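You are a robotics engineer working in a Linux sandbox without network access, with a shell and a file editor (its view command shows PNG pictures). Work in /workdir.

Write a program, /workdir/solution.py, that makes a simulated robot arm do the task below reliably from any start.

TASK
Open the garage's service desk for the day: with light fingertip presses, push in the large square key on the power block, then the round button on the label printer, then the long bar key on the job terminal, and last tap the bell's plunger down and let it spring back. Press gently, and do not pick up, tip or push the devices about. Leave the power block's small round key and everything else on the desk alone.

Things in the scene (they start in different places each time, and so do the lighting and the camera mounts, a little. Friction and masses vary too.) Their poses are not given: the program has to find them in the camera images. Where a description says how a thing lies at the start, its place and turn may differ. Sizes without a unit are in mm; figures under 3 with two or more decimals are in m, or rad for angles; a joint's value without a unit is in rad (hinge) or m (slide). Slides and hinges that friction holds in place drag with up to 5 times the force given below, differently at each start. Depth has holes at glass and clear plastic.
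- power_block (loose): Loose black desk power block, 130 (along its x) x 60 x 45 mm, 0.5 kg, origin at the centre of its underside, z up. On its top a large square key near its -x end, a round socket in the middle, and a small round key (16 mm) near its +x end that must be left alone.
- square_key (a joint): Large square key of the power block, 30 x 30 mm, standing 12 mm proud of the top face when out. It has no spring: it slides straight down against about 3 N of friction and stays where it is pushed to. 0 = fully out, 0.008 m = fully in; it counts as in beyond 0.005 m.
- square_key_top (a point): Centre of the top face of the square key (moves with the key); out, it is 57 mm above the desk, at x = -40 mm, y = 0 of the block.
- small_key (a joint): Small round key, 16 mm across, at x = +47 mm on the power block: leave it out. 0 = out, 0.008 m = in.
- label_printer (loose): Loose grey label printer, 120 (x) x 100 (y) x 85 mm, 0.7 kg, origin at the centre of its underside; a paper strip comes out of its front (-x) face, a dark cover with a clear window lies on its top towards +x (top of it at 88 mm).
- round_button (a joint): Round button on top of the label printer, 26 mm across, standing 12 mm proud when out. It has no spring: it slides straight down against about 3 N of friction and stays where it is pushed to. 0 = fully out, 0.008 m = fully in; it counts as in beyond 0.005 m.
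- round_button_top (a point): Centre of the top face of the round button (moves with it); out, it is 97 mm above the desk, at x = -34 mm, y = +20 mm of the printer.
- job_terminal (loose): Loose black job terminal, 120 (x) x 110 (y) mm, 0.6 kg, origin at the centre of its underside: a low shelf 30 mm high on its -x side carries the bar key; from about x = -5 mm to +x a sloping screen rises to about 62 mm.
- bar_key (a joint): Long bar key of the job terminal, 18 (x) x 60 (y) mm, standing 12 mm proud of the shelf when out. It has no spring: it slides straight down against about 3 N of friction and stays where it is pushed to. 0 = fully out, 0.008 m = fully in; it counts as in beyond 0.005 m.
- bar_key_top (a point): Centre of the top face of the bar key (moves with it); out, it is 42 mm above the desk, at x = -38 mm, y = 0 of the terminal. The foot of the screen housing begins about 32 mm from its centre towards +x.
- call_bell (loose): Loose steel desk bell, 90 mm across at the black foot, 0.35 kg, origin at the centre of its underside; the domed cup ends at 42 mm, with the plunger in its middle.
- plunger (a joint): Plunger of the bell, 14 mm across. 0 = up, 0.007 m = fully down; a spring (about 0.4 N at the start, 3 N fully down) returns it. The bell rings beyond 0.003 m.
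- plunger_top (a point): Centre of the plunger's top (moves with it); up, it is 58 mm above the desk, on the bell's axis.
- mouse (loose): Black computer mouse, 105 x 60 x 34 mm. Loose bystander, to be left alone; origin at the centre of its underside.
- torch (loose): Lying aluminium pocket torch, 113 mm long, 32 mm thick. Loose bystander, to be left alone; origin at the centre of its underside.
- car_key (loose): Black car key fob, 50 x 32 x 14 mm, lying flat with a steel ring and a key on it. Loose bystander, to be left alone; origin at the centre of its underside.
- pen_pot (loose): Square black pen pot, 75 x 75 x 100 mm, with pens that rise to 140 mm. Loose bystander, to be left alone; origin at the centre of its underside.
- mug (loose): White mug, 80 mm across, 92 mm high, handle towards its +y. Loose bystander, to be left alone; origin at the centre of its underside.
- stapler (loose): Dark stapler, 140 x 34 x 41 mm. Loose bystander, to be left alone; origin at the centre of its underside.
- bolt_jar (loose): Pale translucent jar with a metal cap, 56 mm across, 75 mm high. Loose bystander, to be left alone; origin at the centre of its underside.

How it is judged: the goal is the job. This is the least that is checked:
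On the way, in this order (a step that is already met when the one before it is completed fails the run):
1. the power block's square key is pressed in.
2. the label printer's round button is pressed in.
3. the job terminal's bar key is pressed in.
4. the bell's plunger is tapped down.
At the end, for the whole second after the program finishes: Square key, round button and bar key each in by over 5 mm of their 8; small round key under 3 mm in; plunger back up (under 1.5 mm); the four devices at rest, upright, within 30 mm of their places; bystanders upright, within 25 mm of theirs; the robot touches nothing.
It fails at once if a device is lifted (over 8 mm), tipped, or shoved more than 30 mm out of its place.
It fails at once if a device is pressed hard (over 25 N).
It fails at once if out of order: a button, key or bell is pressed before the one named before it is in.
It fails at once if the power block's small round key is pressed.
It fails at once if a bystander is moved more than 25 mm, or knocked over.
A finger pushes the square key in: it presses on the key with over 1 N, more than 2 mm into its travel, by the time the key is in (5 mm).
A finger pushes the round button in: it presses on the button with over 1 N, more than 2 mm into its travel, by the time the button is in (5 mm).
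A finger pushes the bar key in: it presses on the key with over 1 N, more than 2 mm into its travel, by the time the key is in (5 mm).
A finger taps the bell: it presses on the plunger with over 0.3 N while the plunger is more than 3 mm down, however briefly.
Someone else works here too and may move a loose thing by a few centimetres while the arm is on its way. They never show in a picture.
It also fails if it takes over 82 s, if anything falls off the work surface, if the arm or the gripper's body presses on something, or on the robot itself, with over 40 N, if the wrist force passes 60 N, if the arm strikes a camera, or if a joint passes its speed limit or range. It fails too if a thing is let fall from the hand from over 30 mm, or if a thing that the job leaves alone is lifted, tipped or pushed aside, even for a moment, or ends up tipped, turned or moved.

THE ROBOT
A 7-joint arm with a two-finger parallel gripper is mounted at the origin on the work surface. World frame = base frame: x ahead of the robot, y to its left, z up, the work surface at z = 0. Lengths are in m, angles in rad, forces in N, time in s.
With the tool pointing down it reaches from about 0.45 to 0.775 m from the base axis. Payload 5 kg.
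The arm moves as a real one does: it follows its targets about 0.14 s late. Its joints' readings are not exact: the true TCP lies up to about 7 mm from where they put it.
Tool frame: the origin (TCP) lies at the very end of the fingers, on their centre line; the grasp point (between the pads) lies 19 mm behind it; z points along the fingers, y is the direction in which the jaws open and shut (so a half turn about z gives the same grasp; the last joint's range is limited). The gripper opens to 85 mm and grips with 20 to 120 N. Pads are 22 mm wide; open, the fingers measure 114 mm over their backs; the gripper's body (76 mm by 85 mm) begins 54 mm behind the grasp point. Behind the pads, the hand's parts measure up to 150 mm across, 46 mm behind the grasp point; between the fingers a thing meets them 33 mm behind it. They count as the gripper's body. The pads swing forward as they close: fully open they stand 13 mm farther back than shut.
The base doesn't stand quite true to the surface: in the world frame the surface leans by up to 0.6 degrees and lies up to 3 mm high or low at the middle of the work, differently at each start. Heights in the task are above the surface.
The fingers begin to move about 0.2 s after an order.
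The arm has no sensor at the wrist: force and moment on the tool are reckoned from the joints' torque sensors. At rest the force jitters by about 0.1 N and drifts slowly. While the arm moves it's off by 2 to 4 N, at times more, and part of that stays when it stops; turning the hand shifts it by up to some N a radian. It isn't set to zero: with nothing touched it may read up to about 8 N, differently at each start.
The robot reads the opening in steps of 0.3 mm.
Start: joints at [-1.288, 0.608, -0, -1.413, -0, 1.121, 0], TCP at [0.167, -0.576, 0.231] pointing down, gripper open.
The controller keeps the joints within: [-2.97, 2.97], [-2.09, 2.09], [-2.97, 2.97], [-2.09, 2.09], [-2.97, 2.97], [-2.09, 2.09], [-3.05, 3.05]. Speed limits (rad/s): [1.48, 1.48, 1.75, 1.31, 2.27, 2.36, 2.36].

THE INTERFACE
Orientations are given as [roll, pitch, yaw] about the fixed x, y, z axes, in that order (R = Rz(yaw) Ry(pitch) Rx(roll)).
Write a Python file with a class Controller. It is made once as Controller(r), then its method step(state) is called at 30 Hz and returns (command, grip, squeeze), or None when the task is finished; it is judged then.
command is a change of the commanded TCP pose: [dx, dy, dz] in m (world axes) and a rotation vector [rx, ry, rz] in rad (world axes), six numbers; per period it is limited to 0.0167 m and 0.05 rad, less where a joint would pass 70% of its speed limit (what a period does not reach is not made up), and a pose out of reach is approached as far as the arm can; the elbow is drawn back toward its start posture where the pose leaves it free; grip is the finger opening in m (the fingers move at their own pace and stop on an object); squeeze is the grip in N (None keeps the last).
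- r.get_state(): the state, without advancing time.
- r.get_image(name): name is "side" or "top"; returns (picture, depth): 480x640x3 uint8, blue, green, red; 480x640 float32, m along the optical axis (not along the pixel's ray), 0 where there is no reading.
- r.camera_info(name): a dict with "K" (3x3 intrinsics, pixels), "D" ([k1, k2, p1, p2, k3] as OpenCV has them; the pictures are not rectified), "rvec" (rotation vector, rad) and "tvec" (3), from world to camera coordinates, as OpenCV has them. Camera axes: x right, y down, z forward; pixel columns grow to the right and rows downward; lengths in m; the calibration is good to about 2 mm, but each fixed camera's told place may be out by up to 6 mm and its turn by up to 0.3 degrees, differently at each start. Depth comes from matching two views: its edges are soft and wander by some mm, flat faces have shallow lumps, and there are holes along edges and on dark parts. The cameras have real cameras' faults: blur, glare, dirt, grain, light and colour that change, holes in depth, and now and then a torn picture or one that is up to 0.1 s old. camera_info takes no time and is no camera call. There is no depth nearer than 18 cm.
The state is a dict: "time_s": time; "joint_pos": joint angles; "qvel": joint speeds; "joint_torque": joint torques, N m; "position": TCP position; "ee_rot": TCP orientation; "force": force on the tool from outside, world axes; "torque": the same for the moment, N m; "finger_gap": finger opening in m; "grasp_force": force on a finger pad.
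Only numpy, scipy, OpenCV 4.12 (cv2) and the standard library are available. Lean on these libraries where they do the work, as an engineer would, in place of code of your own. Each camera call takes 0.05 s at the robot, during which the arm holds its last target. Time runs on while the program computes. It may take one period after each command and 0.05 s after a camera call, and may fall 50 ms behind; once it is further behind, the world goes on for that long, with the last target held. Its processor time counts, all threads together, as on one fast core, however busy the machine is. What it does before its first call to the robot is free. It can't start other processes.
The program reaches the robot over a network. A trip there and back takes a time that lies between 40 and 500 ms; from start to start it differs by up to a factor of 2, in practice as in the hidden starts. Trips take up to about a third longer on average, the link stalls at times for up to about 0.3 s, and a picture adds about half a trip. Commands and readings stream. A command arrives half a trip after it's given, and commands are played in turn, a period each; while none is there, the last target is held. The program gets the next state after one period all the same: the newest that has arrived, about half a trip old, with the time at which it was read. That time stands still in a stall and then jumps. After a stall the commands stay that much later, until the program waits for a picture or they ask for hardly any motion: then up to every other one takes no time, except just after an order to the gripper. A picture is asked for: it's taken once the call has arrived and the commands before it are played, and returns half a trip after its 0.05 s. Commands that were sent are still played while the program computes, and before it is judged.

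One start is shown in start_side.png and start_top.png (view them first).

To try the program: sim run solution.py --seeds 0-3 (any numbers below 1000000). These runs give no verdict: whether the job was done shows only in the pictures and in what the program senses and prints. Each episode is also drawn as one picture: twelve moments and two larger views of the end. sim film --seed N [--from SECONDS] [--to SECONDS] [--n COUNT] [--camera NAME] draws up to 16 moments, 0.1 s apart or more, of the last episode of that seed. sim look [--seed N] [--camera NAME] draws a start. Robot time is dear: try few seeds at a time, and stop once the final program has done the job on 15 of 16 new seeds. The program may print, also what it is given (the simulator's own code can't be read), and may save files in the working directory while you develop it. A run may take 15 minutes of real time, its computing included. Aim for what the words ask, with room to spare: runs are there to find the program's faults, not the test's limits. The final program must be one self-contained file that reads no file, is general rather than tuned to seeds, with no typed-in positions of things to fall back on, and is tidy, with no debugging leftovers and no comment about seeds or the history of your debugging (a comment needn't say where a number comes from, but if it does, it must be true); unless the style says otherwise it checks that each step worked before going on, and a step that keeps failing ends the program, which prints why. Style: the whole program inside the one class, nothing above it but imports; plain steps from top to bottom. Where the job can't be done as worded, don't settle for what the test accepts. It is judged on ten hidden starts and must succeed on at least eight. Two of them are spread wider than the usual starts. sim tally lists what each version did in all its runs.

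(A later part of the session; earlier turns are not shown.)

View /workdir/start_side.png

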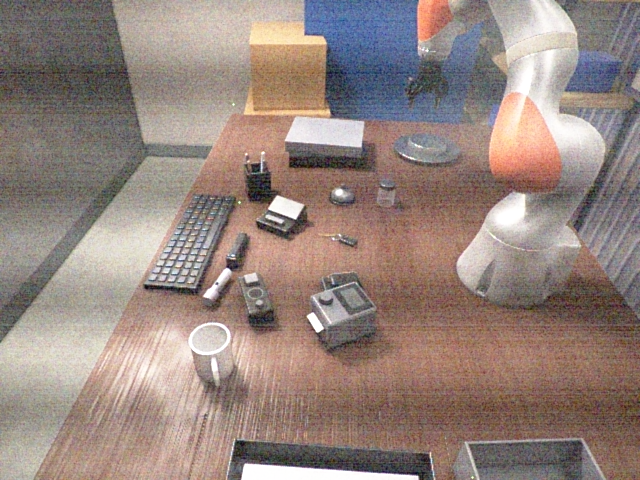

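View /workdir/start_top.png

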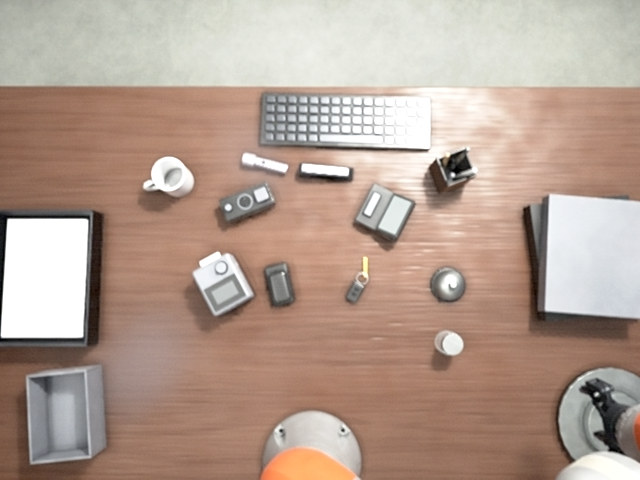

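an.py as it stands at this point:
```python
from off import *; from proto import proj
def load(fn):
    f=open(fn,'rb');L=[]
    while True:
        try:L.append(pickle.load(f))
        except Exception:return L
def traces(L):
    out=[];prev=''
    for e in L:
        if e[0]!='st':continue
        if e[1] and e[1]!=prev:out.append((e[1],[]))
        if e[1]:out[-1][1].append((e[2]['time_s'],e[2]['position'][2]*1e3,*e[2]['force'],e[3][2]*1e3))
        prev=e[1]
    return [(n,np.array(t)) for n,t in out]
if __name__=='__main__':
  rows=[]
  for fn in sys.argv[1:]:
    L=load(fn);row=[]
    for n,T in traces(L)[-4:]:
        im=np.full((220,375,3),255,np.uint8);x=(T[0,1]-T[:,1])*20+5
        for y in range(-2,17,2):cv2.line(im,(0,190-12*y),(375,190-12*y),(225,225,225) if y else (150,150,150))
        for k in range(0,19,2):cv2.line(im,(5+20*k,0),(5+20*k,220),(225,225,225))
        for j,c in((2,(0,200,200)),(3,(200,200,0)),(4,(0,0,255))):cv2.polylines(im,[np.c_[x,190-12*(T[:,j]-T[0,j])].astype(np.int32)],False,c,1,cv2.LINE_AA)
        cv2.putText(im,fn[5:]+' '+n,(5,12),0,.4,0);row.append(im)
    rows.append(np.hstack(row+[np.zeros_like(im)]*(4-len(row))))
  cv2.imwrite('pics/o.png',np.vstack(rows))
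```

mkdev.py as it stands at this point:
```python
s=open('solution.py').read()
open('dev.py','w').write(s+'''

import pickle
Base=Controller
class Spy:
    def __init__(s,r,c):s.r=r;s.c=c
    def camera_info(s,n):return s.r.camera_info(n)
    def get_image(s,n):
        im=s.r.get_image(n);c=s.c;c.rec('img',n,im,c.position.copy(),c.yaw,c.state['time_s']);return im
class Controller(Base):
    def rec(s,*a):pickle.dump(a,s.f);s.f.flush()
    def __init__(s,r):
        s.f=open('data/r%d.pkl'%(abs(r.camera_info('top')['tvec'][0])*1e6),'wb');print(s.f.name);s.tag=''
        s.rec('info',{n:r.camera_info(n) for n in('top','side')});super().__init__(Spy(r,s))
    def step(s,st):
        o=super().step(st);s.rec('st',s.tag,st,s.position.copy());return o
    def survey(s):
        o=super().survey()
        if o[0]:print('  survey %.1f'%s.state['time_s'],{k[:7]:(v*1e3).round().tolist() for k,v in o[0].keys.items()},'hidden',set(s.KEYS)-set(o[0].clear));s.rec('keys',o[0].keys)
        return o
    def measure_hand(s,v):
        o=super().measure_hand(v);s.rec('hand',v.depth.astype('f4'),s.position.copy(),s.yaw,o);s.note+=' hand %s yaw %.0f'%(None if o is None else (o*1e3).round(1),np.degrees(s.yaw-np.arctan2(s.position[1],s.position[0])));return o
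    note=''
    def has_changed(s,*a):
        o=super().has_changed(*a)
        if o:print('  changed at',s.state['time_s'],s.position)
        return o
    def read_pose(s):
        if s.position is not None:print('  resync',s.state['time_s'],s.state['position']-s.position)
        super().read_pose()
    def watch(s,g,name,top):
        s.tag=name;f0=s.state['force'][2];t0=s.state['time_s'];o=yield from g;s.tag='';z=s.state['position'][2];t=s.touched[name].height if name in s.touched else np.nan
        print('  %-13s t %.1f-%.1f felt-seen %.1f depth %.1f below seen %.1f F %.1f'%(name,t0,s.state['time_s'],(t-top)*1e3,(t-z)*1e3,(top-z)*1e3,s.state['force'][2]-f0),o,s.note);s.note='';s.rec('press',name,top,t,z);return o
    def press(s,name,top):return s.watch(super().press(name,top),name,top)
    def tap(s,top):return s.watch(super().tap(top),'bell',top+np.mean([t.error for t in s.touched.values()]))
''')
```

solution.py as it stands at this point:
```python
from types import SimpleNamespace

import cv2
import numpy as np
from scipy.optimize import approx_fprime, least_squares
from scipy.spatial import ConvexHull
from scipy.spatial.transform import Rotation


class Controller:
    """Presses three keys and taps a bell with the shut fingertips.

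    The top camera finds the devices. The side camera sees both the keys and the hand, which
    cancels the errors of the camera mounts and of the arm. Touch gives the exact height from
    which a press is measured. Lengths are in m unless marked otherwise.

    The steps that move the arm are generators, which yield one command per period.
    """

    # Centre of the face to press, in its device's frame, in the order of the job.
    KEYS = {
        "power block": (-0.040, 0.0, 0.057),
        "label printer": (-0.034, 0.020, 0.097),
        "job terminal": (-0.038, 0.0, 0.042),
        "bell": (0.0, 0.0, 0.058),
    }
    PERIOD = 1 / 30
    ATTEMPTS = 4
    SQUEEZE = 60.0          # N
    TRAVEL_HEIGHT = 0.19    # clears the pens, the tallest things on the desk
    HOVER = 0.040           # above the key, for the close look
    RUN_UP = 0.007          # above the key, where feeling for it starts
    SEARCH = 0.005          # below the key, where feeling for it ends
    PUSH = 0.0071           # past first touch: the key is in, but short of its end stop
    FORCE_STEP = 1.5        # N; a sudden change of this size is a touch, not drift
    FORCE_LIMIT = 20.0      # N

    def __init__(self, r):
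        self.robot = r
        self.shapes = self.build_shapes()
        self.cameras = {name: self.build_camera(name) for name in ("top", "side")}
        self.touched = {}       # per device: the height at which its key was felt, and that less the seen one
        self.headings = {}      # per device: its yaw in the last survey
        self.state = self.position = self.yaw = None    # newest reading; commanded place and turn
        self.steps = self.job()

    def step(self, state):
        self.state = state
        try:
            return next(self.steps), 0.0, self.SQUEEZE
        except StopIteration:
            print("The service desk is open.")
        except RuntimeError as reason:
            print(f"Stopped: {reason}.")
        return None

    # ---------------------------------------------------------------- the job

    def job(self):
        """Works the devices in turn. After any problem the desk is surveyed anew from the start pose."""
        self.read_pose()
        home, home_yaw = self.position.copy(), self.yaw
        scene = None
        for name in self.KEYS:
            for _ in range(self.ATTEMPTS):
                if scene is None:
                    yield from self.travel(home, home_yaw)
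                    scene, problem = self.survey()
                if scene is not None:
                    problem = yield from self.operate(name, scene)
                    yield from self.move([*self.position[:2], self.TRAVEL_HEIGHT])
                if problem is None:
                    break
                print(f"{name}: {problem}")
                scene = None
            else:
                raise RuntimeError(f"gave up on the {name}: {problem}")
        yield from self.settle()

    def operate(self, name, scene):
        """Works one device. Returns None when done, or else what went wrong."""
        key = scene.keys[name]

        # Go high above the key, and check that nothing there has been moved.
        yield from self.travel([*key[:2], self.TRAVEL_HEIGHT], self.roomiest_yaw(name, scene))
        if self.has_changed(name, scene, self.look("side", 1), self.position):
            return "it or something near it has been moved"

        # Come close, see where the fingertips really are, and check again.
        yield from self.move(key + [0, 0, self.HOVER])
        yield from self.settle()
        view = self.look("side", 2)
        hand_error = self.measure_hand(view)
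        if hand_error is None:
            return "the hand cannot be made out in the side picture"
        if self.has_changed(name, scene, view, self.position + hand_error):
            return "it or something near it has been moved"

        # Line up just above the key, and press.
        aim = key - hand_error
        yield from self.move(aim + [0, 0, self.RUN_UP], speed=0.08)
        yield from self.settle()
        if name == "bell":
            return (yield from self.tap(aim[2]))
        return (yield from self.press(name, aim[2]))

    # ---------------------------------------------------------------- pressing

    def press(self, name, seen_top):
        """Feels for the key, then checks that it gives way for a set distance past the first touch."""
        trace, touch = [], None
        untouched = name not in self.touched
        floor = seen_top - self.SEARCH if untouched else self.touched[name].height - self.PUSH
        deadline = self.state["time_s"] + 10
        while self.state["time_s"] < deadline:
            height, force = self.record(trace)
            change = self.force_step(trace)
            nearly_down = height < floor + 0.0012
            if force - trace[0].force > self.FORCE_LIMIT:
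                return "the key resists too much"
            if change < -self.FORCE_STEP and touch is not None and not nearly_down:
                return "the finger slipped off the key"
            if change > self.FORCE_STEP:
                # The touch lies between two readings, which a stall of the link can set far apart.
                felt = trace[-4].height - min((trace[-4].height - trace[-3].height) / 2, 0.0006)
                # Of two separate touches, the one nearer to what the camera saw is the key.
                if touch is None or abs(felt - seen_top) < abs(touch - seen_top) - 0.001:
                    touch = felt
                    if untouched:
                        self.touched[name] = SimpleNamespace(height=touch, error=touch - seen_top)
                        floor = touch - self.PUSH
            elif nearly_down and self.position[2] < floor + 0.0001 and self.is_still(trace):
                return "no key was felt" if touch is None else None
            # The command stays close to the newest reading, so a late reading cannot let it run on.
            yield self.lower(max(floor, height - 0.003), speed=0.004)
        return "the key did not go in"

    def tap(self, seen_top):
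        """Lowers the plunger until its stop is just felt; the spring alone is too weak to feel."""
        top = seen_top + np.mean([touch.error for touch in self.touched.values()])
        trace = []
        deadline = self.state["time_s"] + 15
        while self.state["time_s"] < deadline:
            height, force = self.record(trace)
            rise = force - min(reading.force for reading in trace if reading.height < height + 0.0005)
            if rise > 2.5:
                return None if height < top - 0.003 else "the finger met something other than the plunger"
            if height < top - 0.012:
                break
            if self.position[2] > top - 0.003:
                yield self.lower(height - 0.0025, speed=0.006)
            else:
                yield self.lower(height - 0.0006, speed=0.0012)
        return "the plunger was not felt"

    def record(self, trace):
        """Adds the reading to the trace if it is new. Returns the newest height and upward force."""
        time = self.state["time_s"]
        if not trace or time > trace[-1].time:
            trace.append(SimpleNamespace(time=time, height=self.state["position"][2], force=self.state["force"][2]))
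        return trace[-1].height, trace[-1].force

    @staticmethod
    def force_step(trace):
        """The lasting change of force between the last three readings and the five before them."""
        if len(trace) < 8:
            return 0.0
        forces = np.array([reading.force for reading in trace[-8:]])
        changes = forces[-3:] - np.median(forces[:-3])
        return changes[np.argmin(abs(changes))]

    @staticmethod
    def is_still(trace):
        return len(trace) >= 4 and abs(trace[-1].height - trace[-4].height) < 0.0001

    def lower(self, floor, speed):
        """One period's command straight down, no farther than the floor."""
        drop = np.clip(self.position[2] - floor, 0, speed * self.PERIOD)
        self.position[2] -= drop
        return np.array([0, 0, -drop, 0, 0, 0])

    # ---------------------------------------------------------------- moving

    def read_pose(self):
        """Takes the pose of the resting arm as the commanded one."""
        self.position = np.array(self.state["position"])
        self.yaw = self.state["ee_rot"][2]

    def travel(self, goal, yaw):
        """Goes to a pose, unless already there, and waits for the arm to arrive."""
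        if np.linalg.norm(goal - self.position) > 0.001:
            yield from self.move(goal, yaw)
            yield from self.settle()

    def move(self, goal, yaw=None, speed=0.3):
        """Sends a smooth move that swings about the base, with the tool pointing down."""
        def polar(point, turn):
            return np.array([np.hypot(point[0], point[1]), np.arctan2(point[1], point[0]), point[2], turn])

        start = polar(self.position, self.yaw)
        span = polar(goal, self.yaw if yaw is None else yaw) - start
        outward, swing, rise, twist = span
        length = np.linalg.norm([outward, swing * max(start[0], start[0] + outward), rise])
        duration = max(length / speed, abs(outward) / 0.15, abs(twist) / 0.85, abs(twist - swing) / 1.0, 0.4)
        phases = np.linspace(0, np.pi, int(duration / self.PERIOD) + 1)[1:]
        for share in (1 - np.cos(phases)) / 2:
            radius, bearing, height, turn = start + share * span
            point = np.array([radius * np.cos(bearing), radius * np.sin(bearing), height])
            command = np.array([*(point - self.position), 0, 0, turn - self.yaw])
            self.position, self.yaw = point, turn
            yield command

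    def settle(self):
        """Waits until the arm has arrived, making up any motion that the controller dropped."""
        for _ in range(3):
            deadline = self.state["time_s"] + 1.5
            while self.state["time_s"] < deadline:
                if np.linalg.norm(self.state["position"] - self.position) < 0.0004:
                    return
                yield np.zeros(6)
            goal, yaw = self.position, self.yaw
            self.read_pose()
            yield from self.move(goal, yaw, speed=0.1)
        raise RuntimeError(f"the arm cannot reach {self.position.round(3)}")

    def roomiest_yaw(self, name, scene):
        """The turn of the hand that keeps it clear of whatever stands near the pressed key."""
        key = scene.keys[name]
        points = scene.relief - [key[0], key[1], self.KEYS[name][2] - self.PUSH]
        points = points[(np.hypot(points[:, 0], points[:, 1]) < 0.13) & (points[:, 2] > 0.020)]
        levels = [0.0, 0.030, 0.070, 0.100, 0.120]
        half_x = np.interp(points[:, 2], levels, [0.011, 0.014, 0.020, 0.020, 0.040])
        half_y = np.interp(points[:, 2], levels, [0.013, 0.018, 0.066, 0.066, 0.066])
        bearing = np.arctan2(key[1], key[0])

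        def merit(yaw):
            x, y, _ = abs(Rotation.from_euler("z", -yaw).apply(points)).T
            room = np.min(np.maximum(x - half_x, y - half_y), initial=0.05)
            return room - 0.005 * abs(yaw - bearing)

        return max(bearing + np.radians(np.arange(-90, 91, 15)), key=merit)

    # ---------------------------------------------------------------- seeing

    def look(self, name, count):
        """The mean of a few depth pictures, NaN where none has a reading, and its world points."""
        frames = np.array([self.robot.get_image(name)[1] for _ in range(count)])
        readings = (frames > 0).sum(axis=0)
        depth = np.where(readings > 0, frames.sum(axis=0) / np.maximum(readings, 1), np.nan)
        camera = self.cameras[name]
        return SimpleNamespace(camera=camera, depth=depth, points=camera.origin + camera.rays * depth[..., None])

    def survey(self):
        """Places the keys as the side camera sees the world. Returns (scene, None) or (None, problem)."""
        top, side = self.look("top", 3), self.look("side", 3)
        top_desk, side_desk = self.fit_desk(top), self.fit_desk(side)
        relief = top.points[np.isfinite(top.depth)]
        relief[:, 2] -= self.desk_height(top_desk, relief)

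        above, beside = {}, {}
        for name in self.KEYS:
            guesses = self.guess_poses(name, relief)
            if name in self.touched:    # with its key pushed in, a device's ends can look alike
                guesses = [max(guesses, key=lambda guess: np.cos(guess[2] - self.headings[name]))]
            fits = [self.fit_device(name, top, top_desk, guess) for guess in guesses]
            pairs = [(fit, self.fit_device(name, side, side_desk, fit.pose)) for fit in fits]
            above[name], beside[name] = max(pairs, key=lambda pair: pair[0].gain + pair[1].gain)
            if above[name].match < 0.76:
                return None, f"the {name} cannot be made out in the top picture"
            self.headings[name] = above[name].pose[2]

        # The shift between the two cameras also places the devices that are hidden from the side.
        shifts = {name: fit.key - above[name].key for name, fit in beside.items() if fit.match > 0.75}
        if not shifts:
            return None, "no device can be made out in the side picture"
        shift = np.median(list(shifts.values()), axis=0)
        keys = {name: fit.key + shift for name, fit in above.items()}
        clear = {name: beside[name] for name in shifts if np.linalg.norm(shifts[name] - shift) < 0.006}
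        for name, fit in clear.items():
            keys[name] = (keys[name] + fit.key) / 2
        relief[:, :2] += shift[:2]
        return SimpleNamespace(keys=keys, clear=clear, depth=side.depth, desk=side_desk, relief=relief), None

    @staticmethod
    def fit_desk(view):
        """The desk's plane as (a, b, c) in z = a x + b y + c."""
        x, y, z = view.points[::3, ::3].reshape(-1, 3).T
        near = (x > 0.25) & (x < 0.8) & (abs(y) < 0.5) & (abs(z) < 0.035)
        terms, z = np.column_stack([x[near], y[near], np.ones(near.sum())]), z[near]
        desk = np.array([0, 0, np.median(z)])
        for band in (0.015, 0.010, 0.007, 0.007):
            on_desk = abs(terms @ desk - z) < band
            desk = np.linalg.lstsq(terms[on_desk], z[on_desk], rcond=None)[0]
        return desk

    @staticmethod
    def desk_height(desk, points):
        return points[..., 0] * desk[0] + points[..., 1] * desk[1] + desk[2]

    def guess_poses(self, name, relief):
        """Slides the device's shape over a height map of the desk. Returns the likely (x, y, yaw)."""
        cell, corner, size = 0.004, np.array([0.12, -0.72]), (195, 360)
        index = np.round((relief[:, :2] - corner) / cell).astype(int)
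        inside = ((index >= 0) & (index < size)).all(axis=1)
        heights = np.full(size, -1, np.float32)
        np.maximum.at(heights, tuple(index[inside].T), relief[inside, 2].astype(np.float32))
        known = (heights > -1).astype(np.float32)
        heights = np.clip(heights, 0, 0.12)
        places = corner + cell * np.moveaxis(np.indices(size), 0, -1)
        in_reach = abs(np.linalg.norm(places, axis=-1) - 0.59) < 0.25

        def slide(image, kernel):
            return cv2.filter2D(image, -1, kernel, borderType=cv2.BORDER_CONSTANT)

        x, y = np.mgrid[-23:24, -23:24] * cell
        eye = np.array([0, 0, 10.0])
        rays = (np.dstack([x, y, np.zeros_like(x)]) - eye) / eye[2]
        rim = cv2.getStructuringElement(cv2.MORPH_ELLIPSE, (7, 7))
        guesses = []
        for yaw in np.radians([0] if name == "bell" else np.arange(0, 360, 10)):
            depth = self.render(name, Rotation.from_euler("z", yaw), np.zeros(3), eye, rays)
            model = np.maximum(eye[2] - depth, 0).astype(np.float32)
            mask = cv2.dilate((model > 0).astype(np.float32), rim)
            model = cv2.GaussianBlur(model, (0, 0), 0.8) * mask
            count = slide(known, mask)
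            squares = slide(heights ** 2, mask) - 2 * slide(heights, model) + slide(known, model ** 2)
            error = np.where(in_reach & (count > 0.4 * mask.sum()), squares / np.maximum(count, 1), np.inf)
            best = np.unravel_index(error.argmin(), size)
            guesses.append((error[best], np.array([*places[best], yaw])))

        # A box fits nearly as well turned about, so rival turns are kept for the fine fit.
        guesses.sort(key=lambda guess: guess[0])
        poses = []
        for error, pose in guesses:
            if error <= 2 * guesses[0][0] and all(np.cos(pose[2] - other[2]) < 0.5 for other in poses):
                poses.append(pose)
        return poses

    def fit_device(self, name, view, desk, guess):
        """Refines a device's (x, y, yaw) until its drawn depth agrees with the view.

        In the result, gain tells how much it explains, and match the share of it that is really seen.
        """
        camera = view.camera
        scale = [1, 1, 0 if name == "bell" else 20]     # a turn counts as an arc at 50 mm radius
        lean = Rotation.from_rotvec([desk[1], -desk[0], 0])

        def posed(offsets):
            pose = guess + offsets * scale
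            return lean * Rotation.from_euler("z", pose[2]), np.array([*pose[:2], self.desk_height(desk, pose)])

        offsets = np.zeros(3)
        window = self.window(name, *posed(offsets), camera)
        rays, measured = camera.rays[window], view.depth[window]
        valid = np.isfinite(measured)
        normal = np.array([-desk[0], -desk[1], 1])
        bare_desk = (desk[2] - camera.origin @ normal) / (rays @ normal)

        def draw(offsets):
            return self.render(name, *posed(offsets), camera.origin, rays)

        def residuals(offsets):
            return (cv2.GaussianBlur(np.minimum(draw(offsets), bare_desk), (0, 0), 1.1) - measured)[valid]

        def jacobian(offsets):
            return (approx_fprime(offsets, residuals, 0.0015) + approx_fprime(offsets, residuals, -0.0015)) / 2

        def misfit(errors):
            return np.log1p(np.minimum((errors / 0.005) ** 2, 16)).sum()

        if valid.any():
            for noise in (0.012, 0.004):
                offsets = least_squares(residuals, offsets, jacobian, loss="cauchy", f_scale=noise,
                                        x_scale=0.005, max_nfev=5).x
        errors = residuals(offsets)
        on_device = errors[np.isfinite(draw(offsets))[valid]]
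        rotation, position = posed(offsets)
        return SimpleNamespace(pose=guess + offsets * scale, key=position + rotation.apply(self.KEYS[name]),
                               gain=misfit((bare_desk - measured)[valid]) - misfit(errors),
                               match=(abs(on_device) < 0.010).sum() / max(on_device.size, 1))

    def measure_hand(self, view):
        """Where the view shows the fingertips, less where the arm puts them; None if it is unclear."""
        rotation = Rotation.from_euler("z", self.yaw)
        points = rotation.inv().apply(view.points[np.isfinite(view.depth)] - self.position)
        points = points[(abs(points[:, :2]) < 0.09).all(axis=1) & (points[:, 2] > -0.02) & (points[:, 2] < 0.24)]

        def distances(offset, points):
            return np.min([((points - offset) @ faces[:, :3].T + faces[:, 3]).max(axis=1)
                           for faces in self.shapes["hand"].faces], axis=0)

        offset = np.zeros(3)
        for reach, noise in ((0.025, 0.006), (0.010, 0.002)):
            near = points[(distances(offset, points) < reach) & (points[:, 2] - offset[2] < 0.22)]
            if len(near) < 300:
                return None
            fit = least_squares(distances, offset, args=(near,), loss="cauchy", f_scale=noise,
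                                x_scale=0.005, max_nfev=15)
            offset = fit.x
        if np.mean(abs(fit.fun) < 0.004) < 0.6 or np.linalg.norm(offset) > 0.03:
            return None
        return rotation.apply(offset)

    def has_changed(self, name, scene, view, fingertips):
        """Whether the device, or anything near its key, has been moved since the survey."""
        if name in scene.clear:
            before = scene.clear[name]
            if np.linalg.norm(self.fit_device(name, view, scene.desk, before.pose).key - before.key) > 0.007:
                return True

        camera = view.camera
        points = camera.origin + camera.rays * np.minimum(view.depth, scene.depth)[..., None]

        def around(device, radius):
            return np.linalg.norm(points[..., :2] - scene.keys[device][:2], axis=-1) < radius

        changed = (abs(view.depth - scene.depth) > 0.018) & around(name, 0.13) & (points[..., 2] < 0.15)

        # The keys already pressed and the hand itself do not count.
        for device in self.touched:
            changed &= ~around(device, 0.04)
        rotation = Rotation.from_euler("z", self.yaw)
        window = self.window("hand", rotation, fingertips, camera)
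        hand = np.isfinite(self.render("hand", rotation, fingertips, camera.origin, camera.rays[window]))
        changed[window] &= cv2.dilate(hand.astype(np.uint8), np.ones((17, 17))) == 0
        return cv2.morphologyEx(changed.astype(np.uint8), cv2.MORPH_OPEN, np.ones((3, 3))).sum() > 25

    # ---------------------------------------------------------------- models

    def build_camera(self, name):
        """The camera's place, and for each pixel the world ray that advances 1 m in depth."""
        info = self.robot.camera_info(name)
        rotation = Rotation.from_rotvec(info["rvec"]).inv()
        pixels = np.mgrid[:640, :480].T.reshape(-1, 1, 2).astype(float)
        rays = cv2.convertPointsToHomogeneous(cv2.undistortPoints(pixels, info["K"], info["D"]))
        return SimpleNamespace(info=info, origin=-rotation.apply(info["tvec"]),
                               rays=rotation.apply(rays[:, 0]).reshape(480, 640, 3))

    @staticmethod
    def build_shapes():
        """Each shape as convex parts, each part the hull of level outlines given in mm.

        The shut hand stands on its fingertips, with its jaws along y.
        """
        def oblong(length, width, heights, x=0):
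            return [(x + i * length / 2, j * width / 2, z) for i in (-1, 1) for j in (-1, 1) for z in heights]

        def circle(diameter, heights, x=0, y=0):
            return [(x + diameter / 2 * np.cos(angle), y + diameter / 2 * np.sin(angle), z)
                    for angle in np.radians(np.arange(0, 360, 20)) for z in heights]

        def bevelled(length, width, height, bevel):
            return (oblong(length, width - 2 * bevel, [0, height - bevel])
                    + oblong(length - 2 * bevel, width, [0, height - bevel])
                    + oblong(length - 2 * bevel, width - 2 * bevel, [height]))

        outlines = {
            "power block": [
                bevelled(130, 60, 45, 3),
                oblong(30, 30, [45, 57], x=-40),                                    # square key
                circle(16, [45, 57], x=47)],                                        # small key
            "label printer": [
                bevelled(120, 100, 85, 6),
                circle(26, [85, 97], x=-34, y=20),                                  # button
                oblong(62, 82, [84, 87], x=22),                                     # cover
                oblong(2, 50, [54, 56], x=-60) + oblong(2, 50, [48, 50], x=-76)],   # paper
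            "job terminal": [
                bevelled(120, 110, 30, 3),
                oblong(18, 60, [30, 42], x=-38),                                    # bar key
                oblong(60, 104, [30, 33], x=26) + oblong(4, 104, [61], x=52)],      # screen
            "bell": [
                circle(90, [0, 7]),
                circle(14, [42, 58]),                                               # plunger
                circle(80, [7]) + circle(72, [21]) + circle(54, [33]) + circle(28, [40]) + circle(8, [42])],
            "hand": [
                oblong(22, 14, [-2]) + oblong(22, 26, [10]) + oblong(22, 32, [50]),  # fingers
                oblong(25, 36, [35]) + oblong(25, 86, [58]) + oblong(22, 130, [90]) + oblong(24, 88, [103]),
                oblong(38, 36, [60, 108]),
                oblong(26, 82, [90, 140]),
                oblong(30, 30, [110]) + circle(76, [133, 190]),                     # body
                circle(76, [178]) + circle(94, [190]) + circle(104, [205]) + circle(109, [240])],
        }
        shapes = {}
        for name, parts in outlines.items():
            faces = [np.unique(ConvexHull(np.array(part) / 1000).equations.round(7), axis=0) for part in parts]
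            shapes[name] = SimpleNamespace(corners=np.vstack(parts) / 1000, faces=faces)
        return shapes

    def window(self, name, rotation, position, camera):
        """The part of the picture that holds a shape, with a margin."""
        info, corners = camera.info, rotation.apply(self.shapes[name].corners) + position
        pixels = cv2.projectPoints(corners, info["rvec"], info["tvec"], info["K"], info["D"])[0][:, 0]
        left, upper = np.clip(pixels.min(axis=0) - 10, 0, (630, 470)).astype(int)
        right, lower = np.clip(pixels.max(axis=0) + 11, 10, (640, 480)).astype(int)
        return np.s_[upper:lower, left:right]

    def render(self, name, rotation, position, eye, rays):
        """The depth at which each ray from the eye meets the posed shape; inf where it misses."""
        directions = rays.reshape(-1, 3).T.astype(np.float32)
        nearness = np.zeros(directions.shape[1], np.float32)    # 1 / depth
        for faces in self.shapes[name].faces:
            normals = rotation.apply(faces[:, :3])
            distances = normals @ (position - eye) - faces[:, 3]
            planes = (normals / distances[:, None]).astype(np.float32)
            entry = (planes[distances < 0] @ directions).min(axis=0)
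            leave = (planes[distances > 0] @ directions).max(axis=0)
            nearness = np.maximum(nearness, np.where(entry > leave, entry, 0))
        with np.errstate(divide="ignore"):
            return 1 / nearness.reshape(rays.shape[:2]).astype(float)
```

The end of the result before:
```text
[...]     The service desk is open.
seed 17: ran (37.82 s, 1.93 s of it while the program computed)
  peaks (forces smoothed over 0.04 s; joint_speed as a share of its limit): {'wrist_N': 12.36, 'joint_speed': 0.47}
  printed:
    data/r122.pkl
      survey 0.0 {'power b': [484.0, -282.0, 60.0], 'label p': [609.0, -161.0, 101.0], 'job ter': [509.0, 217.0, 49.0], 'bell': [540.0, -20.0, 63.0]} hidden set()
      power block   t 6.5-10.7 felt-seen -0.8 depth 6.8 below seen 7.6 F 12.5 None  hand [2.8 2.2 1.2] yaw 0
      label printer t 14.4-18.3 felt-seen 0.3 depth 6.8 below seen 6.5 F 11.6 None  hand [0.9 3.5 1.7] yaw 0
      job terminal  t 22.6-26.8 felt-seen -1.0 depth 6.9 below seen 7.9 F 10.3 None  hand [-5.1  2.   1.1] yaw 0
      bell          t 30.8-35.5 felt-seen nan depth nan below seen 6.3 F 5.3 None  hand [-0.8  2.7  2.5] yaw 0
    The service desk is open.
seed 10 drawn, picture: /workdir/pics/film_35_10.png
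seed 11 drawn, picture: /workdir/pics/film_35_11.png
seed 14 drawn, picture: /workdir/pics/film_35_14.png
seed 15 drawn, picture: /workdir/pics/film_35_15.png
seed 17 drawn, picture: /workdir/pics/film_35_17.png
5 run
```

```bash
cd /workdir; cat > zz.py <<'E'
from an import *
rows=[]
for k,f in enumerate(sorted(glob.glob('data/r*.pkl'))):
    L=load(f);T=dict(traces(L))
    for e in L:
        if e[0]=='keys':keys=e[1]
        if e[0]=='hand':h=e
        if e[0]=='press':
            n=e[1];felt=e[3]*1e3 if n!='bell' else e[4]*1e3+7.25;seen=(keys[n][2]-h[4][2])*1e3
            rows.append((k,list(keys).index(n),keys[n][0],keys[n][1],felt-seen,felt-keys[n][2]*1e3,np.degrees(h[3]-np.arctan2(h[2][1],h[2][0]))))
    I=[e for e in L if e[0]=='img' and e[1]=='side'];ref=np.median([e[2][1] for e in I[:3]],0);c=Controller(R({'info':L[0][1]}));cam=c.cameras['side'];out=[]
    for e in I[3:]:
        if abs(e[3][2]-.19)>1e-4:continue
        d=e[2][1];P=cam.origin+cam.rays*np.minimum(d,ref)[...,None]
        out.append(int(cv2.morphologyEx(((abs(d-ref)>.018)&(d>0)&(ref>0)&(P[...,2]<.15)&(P[...,2]>-.03)&(abs(P[...,1])<.55)).astype(np.uint8),cv2.MORPH_OPEN,np.ones((3,3))).sum()))
    print(f,out)
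A=np.array(rows);np.set_printoptions(precision=2)
for i in range(4):print(i,A[A[:,1]==i,4].mean().round(2),A[A[:,1]==i,4].std().round(2))
print(A[np.argsort(A[:,3])][:,[3,4]].T)
B=A[A[:,1]==3];m=np.array([A[(A[:,0]==k)&(A[:,1]<3),4].mean() for k in B[:,0]]);print('raw',B[:,4],B[:,4].std(),'corrected',B[:,4]-m,(B[:,4]-m).std())
E
python3 zz.py
```

```text
data/r10384.pkl [0, 0, 0, 19, 0]
data/r122.pkl [0, 9, 0, 15]
data/r12985.pkl [0, 0, 0, 0]
data/r243.pkl [0, 0, 0, 0]
data/r29355.pkl [0, 9, 0, 0]
data/r29739.pkl [0, 0, 0, 0]
data/r31601.pkl [0, 18, 31, 0]
data/r37329.pkl [0, 0, 18, 9]
data/r3803.pkl [0, 0, 0, 0]
data/r3807.pkl [0, 0, 0, 0]
data/r42268.pkl [0, 0, 0, 0]
data/r4612.pkl [0, 0, 0, 0]
data/r7899.pkl [0, 0, 0, 0]
0 -0.44 0.78
1 -0.47 0.99
2 -0.62 0.8
3 -0.72 1.09
[[-0.4  -0.38 -0.38 -0.38 -0.36 -0.31 -0.29 -0.29 -0.28 -0.28 -0.28 -0.24 -0.22 -0.22 -0.21 -0.17 -0.16 -0.14 -0.12 -0.12 -0.06 -0.06 -0.03 -0.02 -0.02 -0.02 -0.    0.03  0.04  0.05  0.07  0.1
   0.18  0.19  0.2   0.21  0.22  0.22  0.23  0.24  0.25  0.26  0.27  0.27  0.3   0.33  0.33  0.33  0.34  0.35  0.4   0.44]
 [ 0.59 -1.62 -2.02 -1.89 -0.05  0.82  0.73  0.12 -0.85 -1.05  0.81 -0.13  0.58  0.39 -0.49  0.42  0.26 -0.8  -0.73  0.13 -0.19 -0.35 -0.82 -0.01  0.45  0.77 -1.43 -0.28  0.67 -1.71  0.85 -1.06
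  -0.01 -1.07 -0.71 -0.44 -0.97 -0.86 -1.49 -1.18 -0.9  -0.95 -2.09 -0.14 -0.83 -2.51 -0.01 -1.96  0.66 -2.2  -2.09 -1.67]]
raw [-0.73  0.45  0.82 -0.19 -2.51 -1.05 -0.95  0.59  0.73 -1.62 -2.09 -2.02 -0.83] 1.0946611306401932 corrected [-1.17  0.97  1.06 -0.45 -1.98 -0.66 -0.28  0.86  2.4  -0.33 -2.35 -1.21  0.37] 1.2760136788015597
```

```bash
cd /workdir; python3 - <<'E'
s=open('solution.py').read()
def rep(a,b):
    global s
    assert s.count(a)==1,a
    s=s.replace(a,b)
rep("# per device: the height at which its key was felt, and that less the seen one","# per device: the height at which its key was first felt")
rep("self.touched[name].height - self.PUSH","self.touched[name] - self.PUSH")
rep("SimpleNamespace(height=touch, error=touch - seen_top)","touch")
rep("        top = seen_top + np.mean([touch.error for touch in self.touched.values()])\n","")
rep("height < top - 0.003 else","height < seen_top - 0.003 else")
rep("height < top - 0.012","height < seen_top - 0.012")
rep("self.position[2] > top - 0.003","self.position[2] > seen_top - 0.003")
rep("SEARCH = 0.005 ","SEARCH = 0.006 ")
open('solution.py','w').write(s)
s=open('mkdev.py').read()
rep("top+np.mean([t.error for t in s.touched.values()])","top");rep("s.touched[name].height","s.touched[name]")
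open('mkdev.py','w').write(s)
E
python3 mkdev.py; cp dev.py inj.py; cat >> inj.py <<'E'
Dev=Controller
class Controller(Dev):
    k=0
    def survey(s):
        sc,p=super().survey();s.k+=1
        if s.k==1:
            d=np.array([.02,-.022,0]);n='power block';sc.keys[n]=sc.keys[n]+d;sc.clear[n].key+=d;sc.clear[n].pose+=d
        if s.k==2:
            n='job terminal';a=s.headings[n];sc.keys[n]=sc.keys[n]-.03*np.array([np.cos(a),np.sin(a),0]);del sc.clear[n]
        if s.k==3:
            sc.keys['bell']=sc.keys['bell']+[-.03,0,0];sc.clear.pop('bell',None)
        return sc,p
E
sim run inj.py --seeds 14
```

```text
seed 14: stopped at 49.96 s: the program stopped with an error, or used up its computing time (49.96 s, 5.43 s of it while the program computed)
  peaks (forces smoothed over 0.04 s; joint_speed as a share of its limit): {'wrist_N': 6.47, 'joint_speed': 0.45}
  printed:
    Traceback (most recent call last):
      File "/workdir/inj.py", line 524, in step
        o=super().step(st);s.rec('st',s.tag,st,s.position.copy());return o
      File "/workdir/inj.py", line 50, in step
        return next(self.steps), 0.0, self.SQUEEZE
               ~~~~^^^^^^^^^^^^
      File "/workdir/inj.py", line 70, in job
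        problem = yield from self.operate(name, scene)
                  ^^^^^^^^^^^^^^^^^^^^^^^^^^^^^^^^^^^^
      File "/workdir/inj.py", line 92, in operate
        view = self.look("side", 2)
      File "/workdir/inj.py", line 246, in look
        frames = np.array([self.robot.get_image(name)[1] for _ in range(count)])
                           ~~~~~~~~~~~~~~~~~~~~^^^^^^
      File "/workdir/inj.py", line 517, in get_image
        im=s.r.get_image(n);c=s.c;c.rec('img',n,im,c.position.copy(),c.yaw,c.state['time_s']);return im
                                  ~~~~~^^^^^^^^^^^^^^^^^^^^^^^^^^^^^^^^^^^^^^^^^^^^^^^^^^^^^^
      File "/workdir/inj.py", line 519, in rec
        def rec(s,*a):pickle.dump(a,s.f);s.f.flush()
                      ~~~~~~~~~~~^^^^^^^
    OSError: [Errno 27] File too large
    data/r29739.pkl
      survey 0.0 {'power b': [572.0, 37.0, 57.0], 'label p': [604.0, -118.0, 98.0], 'job ter': [525.0, 329.0, 40.0], 'bell': [608.0, -281.0, 60.0]} hidden {'bell'}
      changed at 5.425 [0.59213923 0.01524186 0.19      ]
    power block: it or something near it has been moved
      survey 8.9 {'power b': [572.0, 37.0, 57.0], 'label p': [605.0, -117.0, 98.0], 'job ter': [526.0, 330.0, 40.0], 'bell': [609.0, -280.0, 60.0]} hidden {'bell'}
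      power block   t 16.9-20.7 felt-seen 0.7 depth 6.9 below seen 6.2 F 5.9 None  hand [ 1.3  3.2 -1.6] yaw 0
      label printer t 24.6-28.3 felt-seen 0.7 depth 6.9 below seen 6.2 F 4.2 None  hand [ 3.4  4.1 -1.9] yaw 0
      job terminal  t 33.4-37.0 felt-seen nan depth nan below seen 5.9 F 0.9 no key was felt  hand [-2.3  2.2 -4.4] yaw 0
    job terminal: no key was felt
      survey 41.9 {'power b': [572.0, 37.0, 57.0], 'label p': [605.0, -117.0, 98.0], 'job ter': [525.0, 330.0, 40.0], 'bell': [608.0, -279.0, 60.0]} hidden {'bell'}
seed 14 drawn, picture: /workdir/pics/film_36_14.png
1 run
```

```bash
cd /workdir; rm data/r29739.pkl; sed -i "s/c.rec('img',n,im,c.position.copy(),c.yaw,c.state\['time_s'\]);//; s/^    k=0$/    k=1/" inj.py; sim run inj.py --seeds 14
```

```text
seed 14: ran (78.78 s, 5.11 s of it while the program computed)
  peaks (forces smoothed over 0.04 s; joint_speed as a share of its limit): {'wrist_N': 7.57, 'joint_speed': 0.44}
  printed:
    data/r29739.pkl
      survey 0.0 {'power b': [572.0, 37.0, 57.0], 'label p': [605.0, -118.0, 98.0], 'job ter': [525.0, 330.0, 40.0], 'bell': [609.0, -280.0, 60.0]} hidden {'bell'}
      power block   t 7.7-11.6 felt-seen 0.5 depth 6.9 below seen 6.5 F 7.7 None  hand [ 1.2  3.2 -1.9] yaw 0
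      label printer t 15.2-19.4 felt-seen -0.8 depth 6.9 below seen 7.7 F 3.5 None  hand [ 3.9  3.9 -3.3] yaw 0
      job terminal  t 24.2-27.9 felt-seen nan depth nan below seen 6.0 F 0.5 no key was felt  hand [-2.4  2.4 -4.8] yaw -0
    job terminal: no key was felt
      survey 32.9 {'power b': [572.0, 37.0, 57.0], 'label p': [605.0, -117.0, 98.0], 'job ter': [525.0, 330.0, 40.0], 'bell': [609.0, -279.0, 60.0]} hidden {'bell'}
      job terminal  t 41.8-46.2 felt-seen -1.9 depth 6.8 below seen 8.8 F 8.0 None  hand [-2.7  2.1 -4.8] yaw -0
      bell          t 51.4-60.9 felt-seen nan depth nan below seen 12.0 F 1.4 the plunger was not felt  hand [ 5.5  3.8 -2.9] yaw -0
    bell: the plunger was not felt
      survey 63.6 {'power b': [572.0, 37.0, 57.0], 'label p': [605.0, -118.0, 98.0], 'job ter': [525.0, 330.0, 40.0], 'bell': [609.0, -280.0, 60.0]} hidden {'bell'}
      bell          t 70.5-76.4 felt-seen nan depth nan below seen 7.7 F 5.5 None  hand [ 5.8  4.3 -3.2] yaw 0
    The service desk is open.
seed 14 drawn, picture: /workdir/pics/film_37_14.png
1 run
```

```bash
cd /workdir; sim run solution.py --seeds 100-103; sim run solution.py --seeds 104-107
```

```text
seed 100: ran (39.14 s, 1.98 s of it while the program computed)
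  peaks (forces smoothed over 0.04 s; joint_speed as a share of its limit): {'wrist_N': 12.4, 'joint_speed': 0.48}
  printed:
    The service desk is open.
seed 101: ran (40.52 s, 1.83 s of it while the program computed)
  peaks (forces smoothed over 0.04 s; joint_speed as a share of its limit): {'wrist_N': 7.4, 'joint_speed': 0.64}
  printed:
    The service desk is open.
seed 102: ran (50.56 s, 3.52 s of it while the program computed)
  peaks (forces smoothed over 0.04 s; joint_speed as a share of its limit): {'wrist_N': 12.53, 'joint_speed': 0.44}
  printed:
    bell: the finger met something other than the plunger
    The service desk is open.
seed 103: ran (38.28 s, 1.91 s of it while the program computed)
  peaks (forces smoothed over 0.04 s; joint_speed as a share of its limit): {'wrist_N': 12.28, 'joint_speed': 0.48}
  printed:
    The service desk is open.
seed 100 drawn, picture: /workdir/pics/film_41_100.png
seed 101 drawn, picture: /workdir/pics/film_41_101.png
seed 102 drawn, picture: /workdir/pics/film_41_102.png
seed 103 drawn, picture: /workdir/pics/film_41_103.png
4 run
seed 104: ran (45.19 s, 1.95 s of it while the program computed)
  peaks (forces smoothed over 0.04 s; joint_speed as a share of its limit): {'wrist_N': 9.04, 'joint_speed': 0.47}
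  printed:
    The service desk is open.
seed 105: ran (41.18 s, 1.97 s of it while the program computed)
  peaks (forces smoothed over 0.04 s; joint_speed as a share of its limit): {'wrist_N': 11.8, 'joint_speed': 0.46}
  printed:
    The service desk is open.
seed 106: ran (42.09 s, 1.52 s of it while the program computed)
  peaks (forces smoothed over 0.04 s; joint_speed as a share of its limit): {'wrist_N': 10.96, 'joint_speed': 0.46}
  printed:
    The service desk is open.
seed 107: ran (40.64 s, 1.91 s of it while the program computed)
  peaks (forces smoothed over 0.04 s; joint_speed as a share of its limit): {'wrist_N': 12.36, 'joint_speed': 0.43}
  printed:
    The service desk is open.
seed 104 drawn, picture: /workdir/pics/film_45_104.png
seed 105 drawn, picture: /workdir/pics/film_45_105.png
seed 106 drawn, picture: /workdir/pics/film_45_106.png
seed 107 drawn, picture: /workdir/pics/film_45_107.png
4 run
```

```bash
cd /workdir; sim run dev.py --seeds 102; f=$(ls -t data/r*.pkl | head -1); python3 - $f <<'E'
from an import *
L=load(sys.argv[1])
for n,T in traces(L):
    if n=='bell':print(len(T));np.set_printoptions(precision=2);print(T[-45:])
E
```

View /workdir/pics/film_41_102.png

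```text
seed 102: stopped at 50.68 s: the program stopped with an error, or used up its computing time (50.68 s, 3.52 s of it while the program computed)
  peaks (forces smoothed over 0.04 s; joint_speed as a share of its limit): {'wrist_N': 13.92, 'joint_speed': 0.44}
  printed:
    Traceback (most recent call last):
      File "/workdir/dev.py", line 524, in step
        o=super().step(st);s.rec('st',s.tag,st,s.position.copy());return o
      File "/workdir/dev.py", line 50, in step
        return next(self.steps), 0.0, self.SQUEEZE
               ~~~~^^^^^^^^^^^^
      File "/workdir/dev.py", line 68, in job
        scene, problem = self.survey()
                         ~~~~~~~~~~~^^
      File "/workdir/dev.py", line 526, in survey
        o=super().survey()
      File "/workdir/dev.py", line 254, in survey
        top, side = self.look("top", 3), self.look("side", 3)
                    ~~~~~~~~~^^^^^^^^^^
      File "/workdir/dev.py", line 246, in look
        frames = np.array([self.robot.get_image(name)[1] for _ in range(count)])
                           ~~~~~~~~~~~~~~~~~~~~^^^^^^
      File "/workdir/dev.py", line 517, in get_image
        im=s.r.get_image(n);c=s.c;c.rec('img',n,im,c.position.copy(),c.yaw,c.state['time_s']);return im
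                                  ~~~~~^^^^^^^^^^^^^^^^^^^^^^^^^^^^^^^^^^^^^^^^^^^^^^^^^^^^^^
      File "/workdir/dev.py", line 519, in rec
        def rec(s,*a):pickle.dump(a,s.f);s.f.flush()
                      ~~~~~~~~~~~^^^^^^^
    OSError: [Errno 27] File too large
    data/r11540.pkl
      survey 0.1 {'power b': [631.0, 223.0, 57.0], 'label p': [545.0, -184.0, 95.0], 'job ter': [574.0, 366.0, 43.0], 'bell': [570.0, -346.0, 53.0]} hidden {'bell'}
      power block   t 9.0-13.1 felt-seen -0.4 depth 6.9 below seen 7.3 F 4.7 None  hand [-1.2 -3.6 -2.9] yaw 30
      label printer t 17.7-21.0 felt-seen 2.6 depth 6.9 below seen 4.3 F 9.2 None  hand [ 2.8 -3.9  0.4] yaw -0
      job terminal  t 25.9-29.9 felt-seen -0.6 depth 6.6 below seen 7.2 F 12.0 None  hand [-2.  -3.3 -3.4] yaw -45
      bell          t 35.3-36.9 felt-seen nan depth nan below seen 1.2 F 8.0 the finger met something other than the plunger  hand [ 5.1 -4.   1.9] yaw 0
    bell: the finger met something other than the plunger
      survey 39.5 {'power b': [631.0, 224.0, 57.0], 'label p': [546.0, -183.0, 95.0], 'job ter': [574.0, 366.0, 43.0], 'bell': [570.0, -345.0, 53.0]} hidden {'bell'}
      bell          t 46.0-47.7 felt-seen nan depth nan below seen 1.9 F 6.4 the finger met something other than the plunger  hand [ 5.6 -4.7  1.1] yaw 0
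    bell: the finger met something other than the plunger
seed 102 drawn, picture: /workdir/pics/film_46_102.png
1 run
47
[[35.34 58.31  2.16 -1.46  0.17 57.58]
 [35.38 58.25  2.14 -1.39  0.3  57.38]
 [35.42 58.18  2.22 -1.54  0.18 57.18]
 [35.44 58.09  2.02 -1.6   0.31 56.98]
 [35.48 57.94  1.94 -1.52  0.29 56.78]
 [35.52 57.81  1.93 -1.66  0.36 56.58]
 [35.55 57.63  2.33 -1.64  0.11 56.38]
 [35.58 57.5   2.23 -1.59  0.21 56.18]
 [35.61 57.32  2.3  -1.33  0.65 55.98]
 [35.65 57.07  2.11 -1.52  1.07 55.78]
 [35.67 56.97  2.19 -1.32  1.26 55.58]
 [35.71 56.77  2.26 -1.11  1.74 55.38]
 [35.73 56.6   2.17 -0.94  1.64 55.18]
 [35.78 56.31  2.38 -1.15  1.87 54.98]
 [35.82 56.1   2.2  -1.05  1.88 54.78]
 [35.84 55.97  1.88 -0.79  1.76 54.58]
 [35.88 55.73  1.98 -0.76  1.53 54.38]
 [35.91 55.56  1.66 -0.47  1.56 54.18]
 [35.94 55.35  1.69 -0.46  1.41 53.98]
 [35.98 55.17  1.74 -0.5   1.33 53.78]
 [36.01 54.99  1.47 -0.48  1.39 53.58]
 [36.04 54.78  1.43 -0.35  1.43 53.38]
 [36.08 54.53  1.31 -0.7   1.66 53.18]
 [36.11 54.41  1.39 -0.69  2.05 52.98]
 [36.14 54.19  1.43 -0.71  2.27 52.78]
 [36.18 53.95  1.79 -0.38  2.3  52.58]
 [36.22 53.76  1.74 -0.38  2.44 52.38]
 [36.25 53.55  1.66 -0.18  2.51 52.18]
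 [36.27 53.4   1.72 -0.25  2.63 51.98]
 [36.32 53.16  1.78 -0.41  3.09 51.78]
 [36.35 52.95  1.91 -0.37  3.15 51.58]
 [36.38 52.82  1.67 -0.61  3.17 51.38]
 [36.42 52.58  1.75 -0.72  3.08 51.18]
 [36.45 52.36  1.89 -0.77  3.21 50.98]
 [36.48 52.16  1.83 -0.59  3.35 50.78]
 [36.51 52.03  1.75 -0.64  3.36 50.58]
 [36.54 51.84  1.69 -0.64  3.8  50.38]
 [36.58 51.63  1.77 -0.82  3.69 50.18]
 [36.61 51.43  1.44 -0.86  3.89 49.98]
 [36.65 51.18  1.46 -0.91  3.77 49.78]
 [36.68 50.98  1.45 -0.89  3.87 49.58]
 [36.72 50.8   1.78 -1.02  3.98 49.38]
 [36.74 50.63  1.8  -1.04  3.95 49.18]
 [36.78 50.39  1.49 -1.11  4.31 48.98]
 [36.82 50.2   1.46 -1.19  5.64 48.78]]
52
[[46.21 58.53  0.98 -1.31  1.41 57.31]
 [46.23 58.4   0.89 -1.3   1.58 57.11]
 [46.27 58.21  0.74 -1.4   1.39 56.91]
 [46.31 57.99  0.92 -1.26  1.81 56.71]
 [46.34 57.81  0.84 -1.39  1.73 56.51]
 [46.38 57.59  0.72 -1.17  1.72 56.31]
 [46.4  57.48  0.39 -1.08  1.76 56.11]
 [46.43 57.25  0.58 -1.47  1.69 55.91]
 [46.47 57.06  0.65 -1.2   1.82 55.71]
 [46.5  56.86  0.71 -1.13  1.7  55.51]
 [46.53 56.66  0.68 -1.37  1.87 55.31]
 [46.56 56.53  0.71 -1.58  2.08 55.11]
 [46.6  56.28  0.36 -1.3   2.14 54.91]
 [46.64 56.01  0.38 -1.54  2.41 54.71]
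 [46.67 55.86  0.62 -1.47  2.74 54.51]
 [46.71 55.63  0.66 -1.38  2.52 54.31]
 [46.73 55.51  0.85 -1.39  2.35 54.11]
 [46.77 55.3   0.97 -1.46  2.92 53.91]
 [46.81 55.04  0.88 -1.76  2.98 53.71]
 [46.83 54.93  0.71 -1.74  3.09 53.51]
 [46.87 54.7   1.04 -1.31  3.38 53.31]
 [46.91 54.46  0.97 -1.05  3.58 53.11]
 [46.93 54.31  0.91 -1.41  3.48 52.91]
 [46.98 54.07  1.4  -1.33  3.42 52.71]
 [47.01 53.88  1.11 -1.2   3.5  52.51]
 [47.03 53.72  1.27 -1.16  3.29 52.31]
 [47.07 53.51  1.46 -0.84  3.28 52.11]
 [47.1  53.33  1.21 -0.84  3.38 51.91]
 [47.1  53.33  1.21 -0.84  3.38 51.71]
 [47.17 52.92  1.05 -0.28  3.36 51.51]
 [47.21 52.69  0.96 -0.05  3.46 51.31]
 [47.24 52.49  1.01 -0.38  3.6  51.11]
 [47.27 52.34  0.93 -0.7   3.77 50.91]
 [47.31 52.15  0.93 -0.78  4.15 50.71]
 [47.33 52.    1.42 -0.98  4.19 50.51]
 [47.35 51.92  1.36 -0.8   4.42 50.31]
 [47.4  51.62  1.54 -1.14  4.48 50.11]
 [47.44 51.39  1.66 -1.39  4.57 49.91]
 [47.48 51.2   1.62 -1.58  4.5  49.71]
 [47.5  51.1   1.67 -1.35  4.49 49.51]
 [47.53 50.93  1.37 -1.26  4.36 49.31]
 [47.58 50.72  1.06 -1.13  4.54 49.11]
 [47.61 50.53  1.49 -1.01  4.6  48.91]
 [47.64 50.34  1.68 -0.97  4.41 48.71]
 [47.67 50.19  1.66 -0.73  5.25 48.71]]
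```

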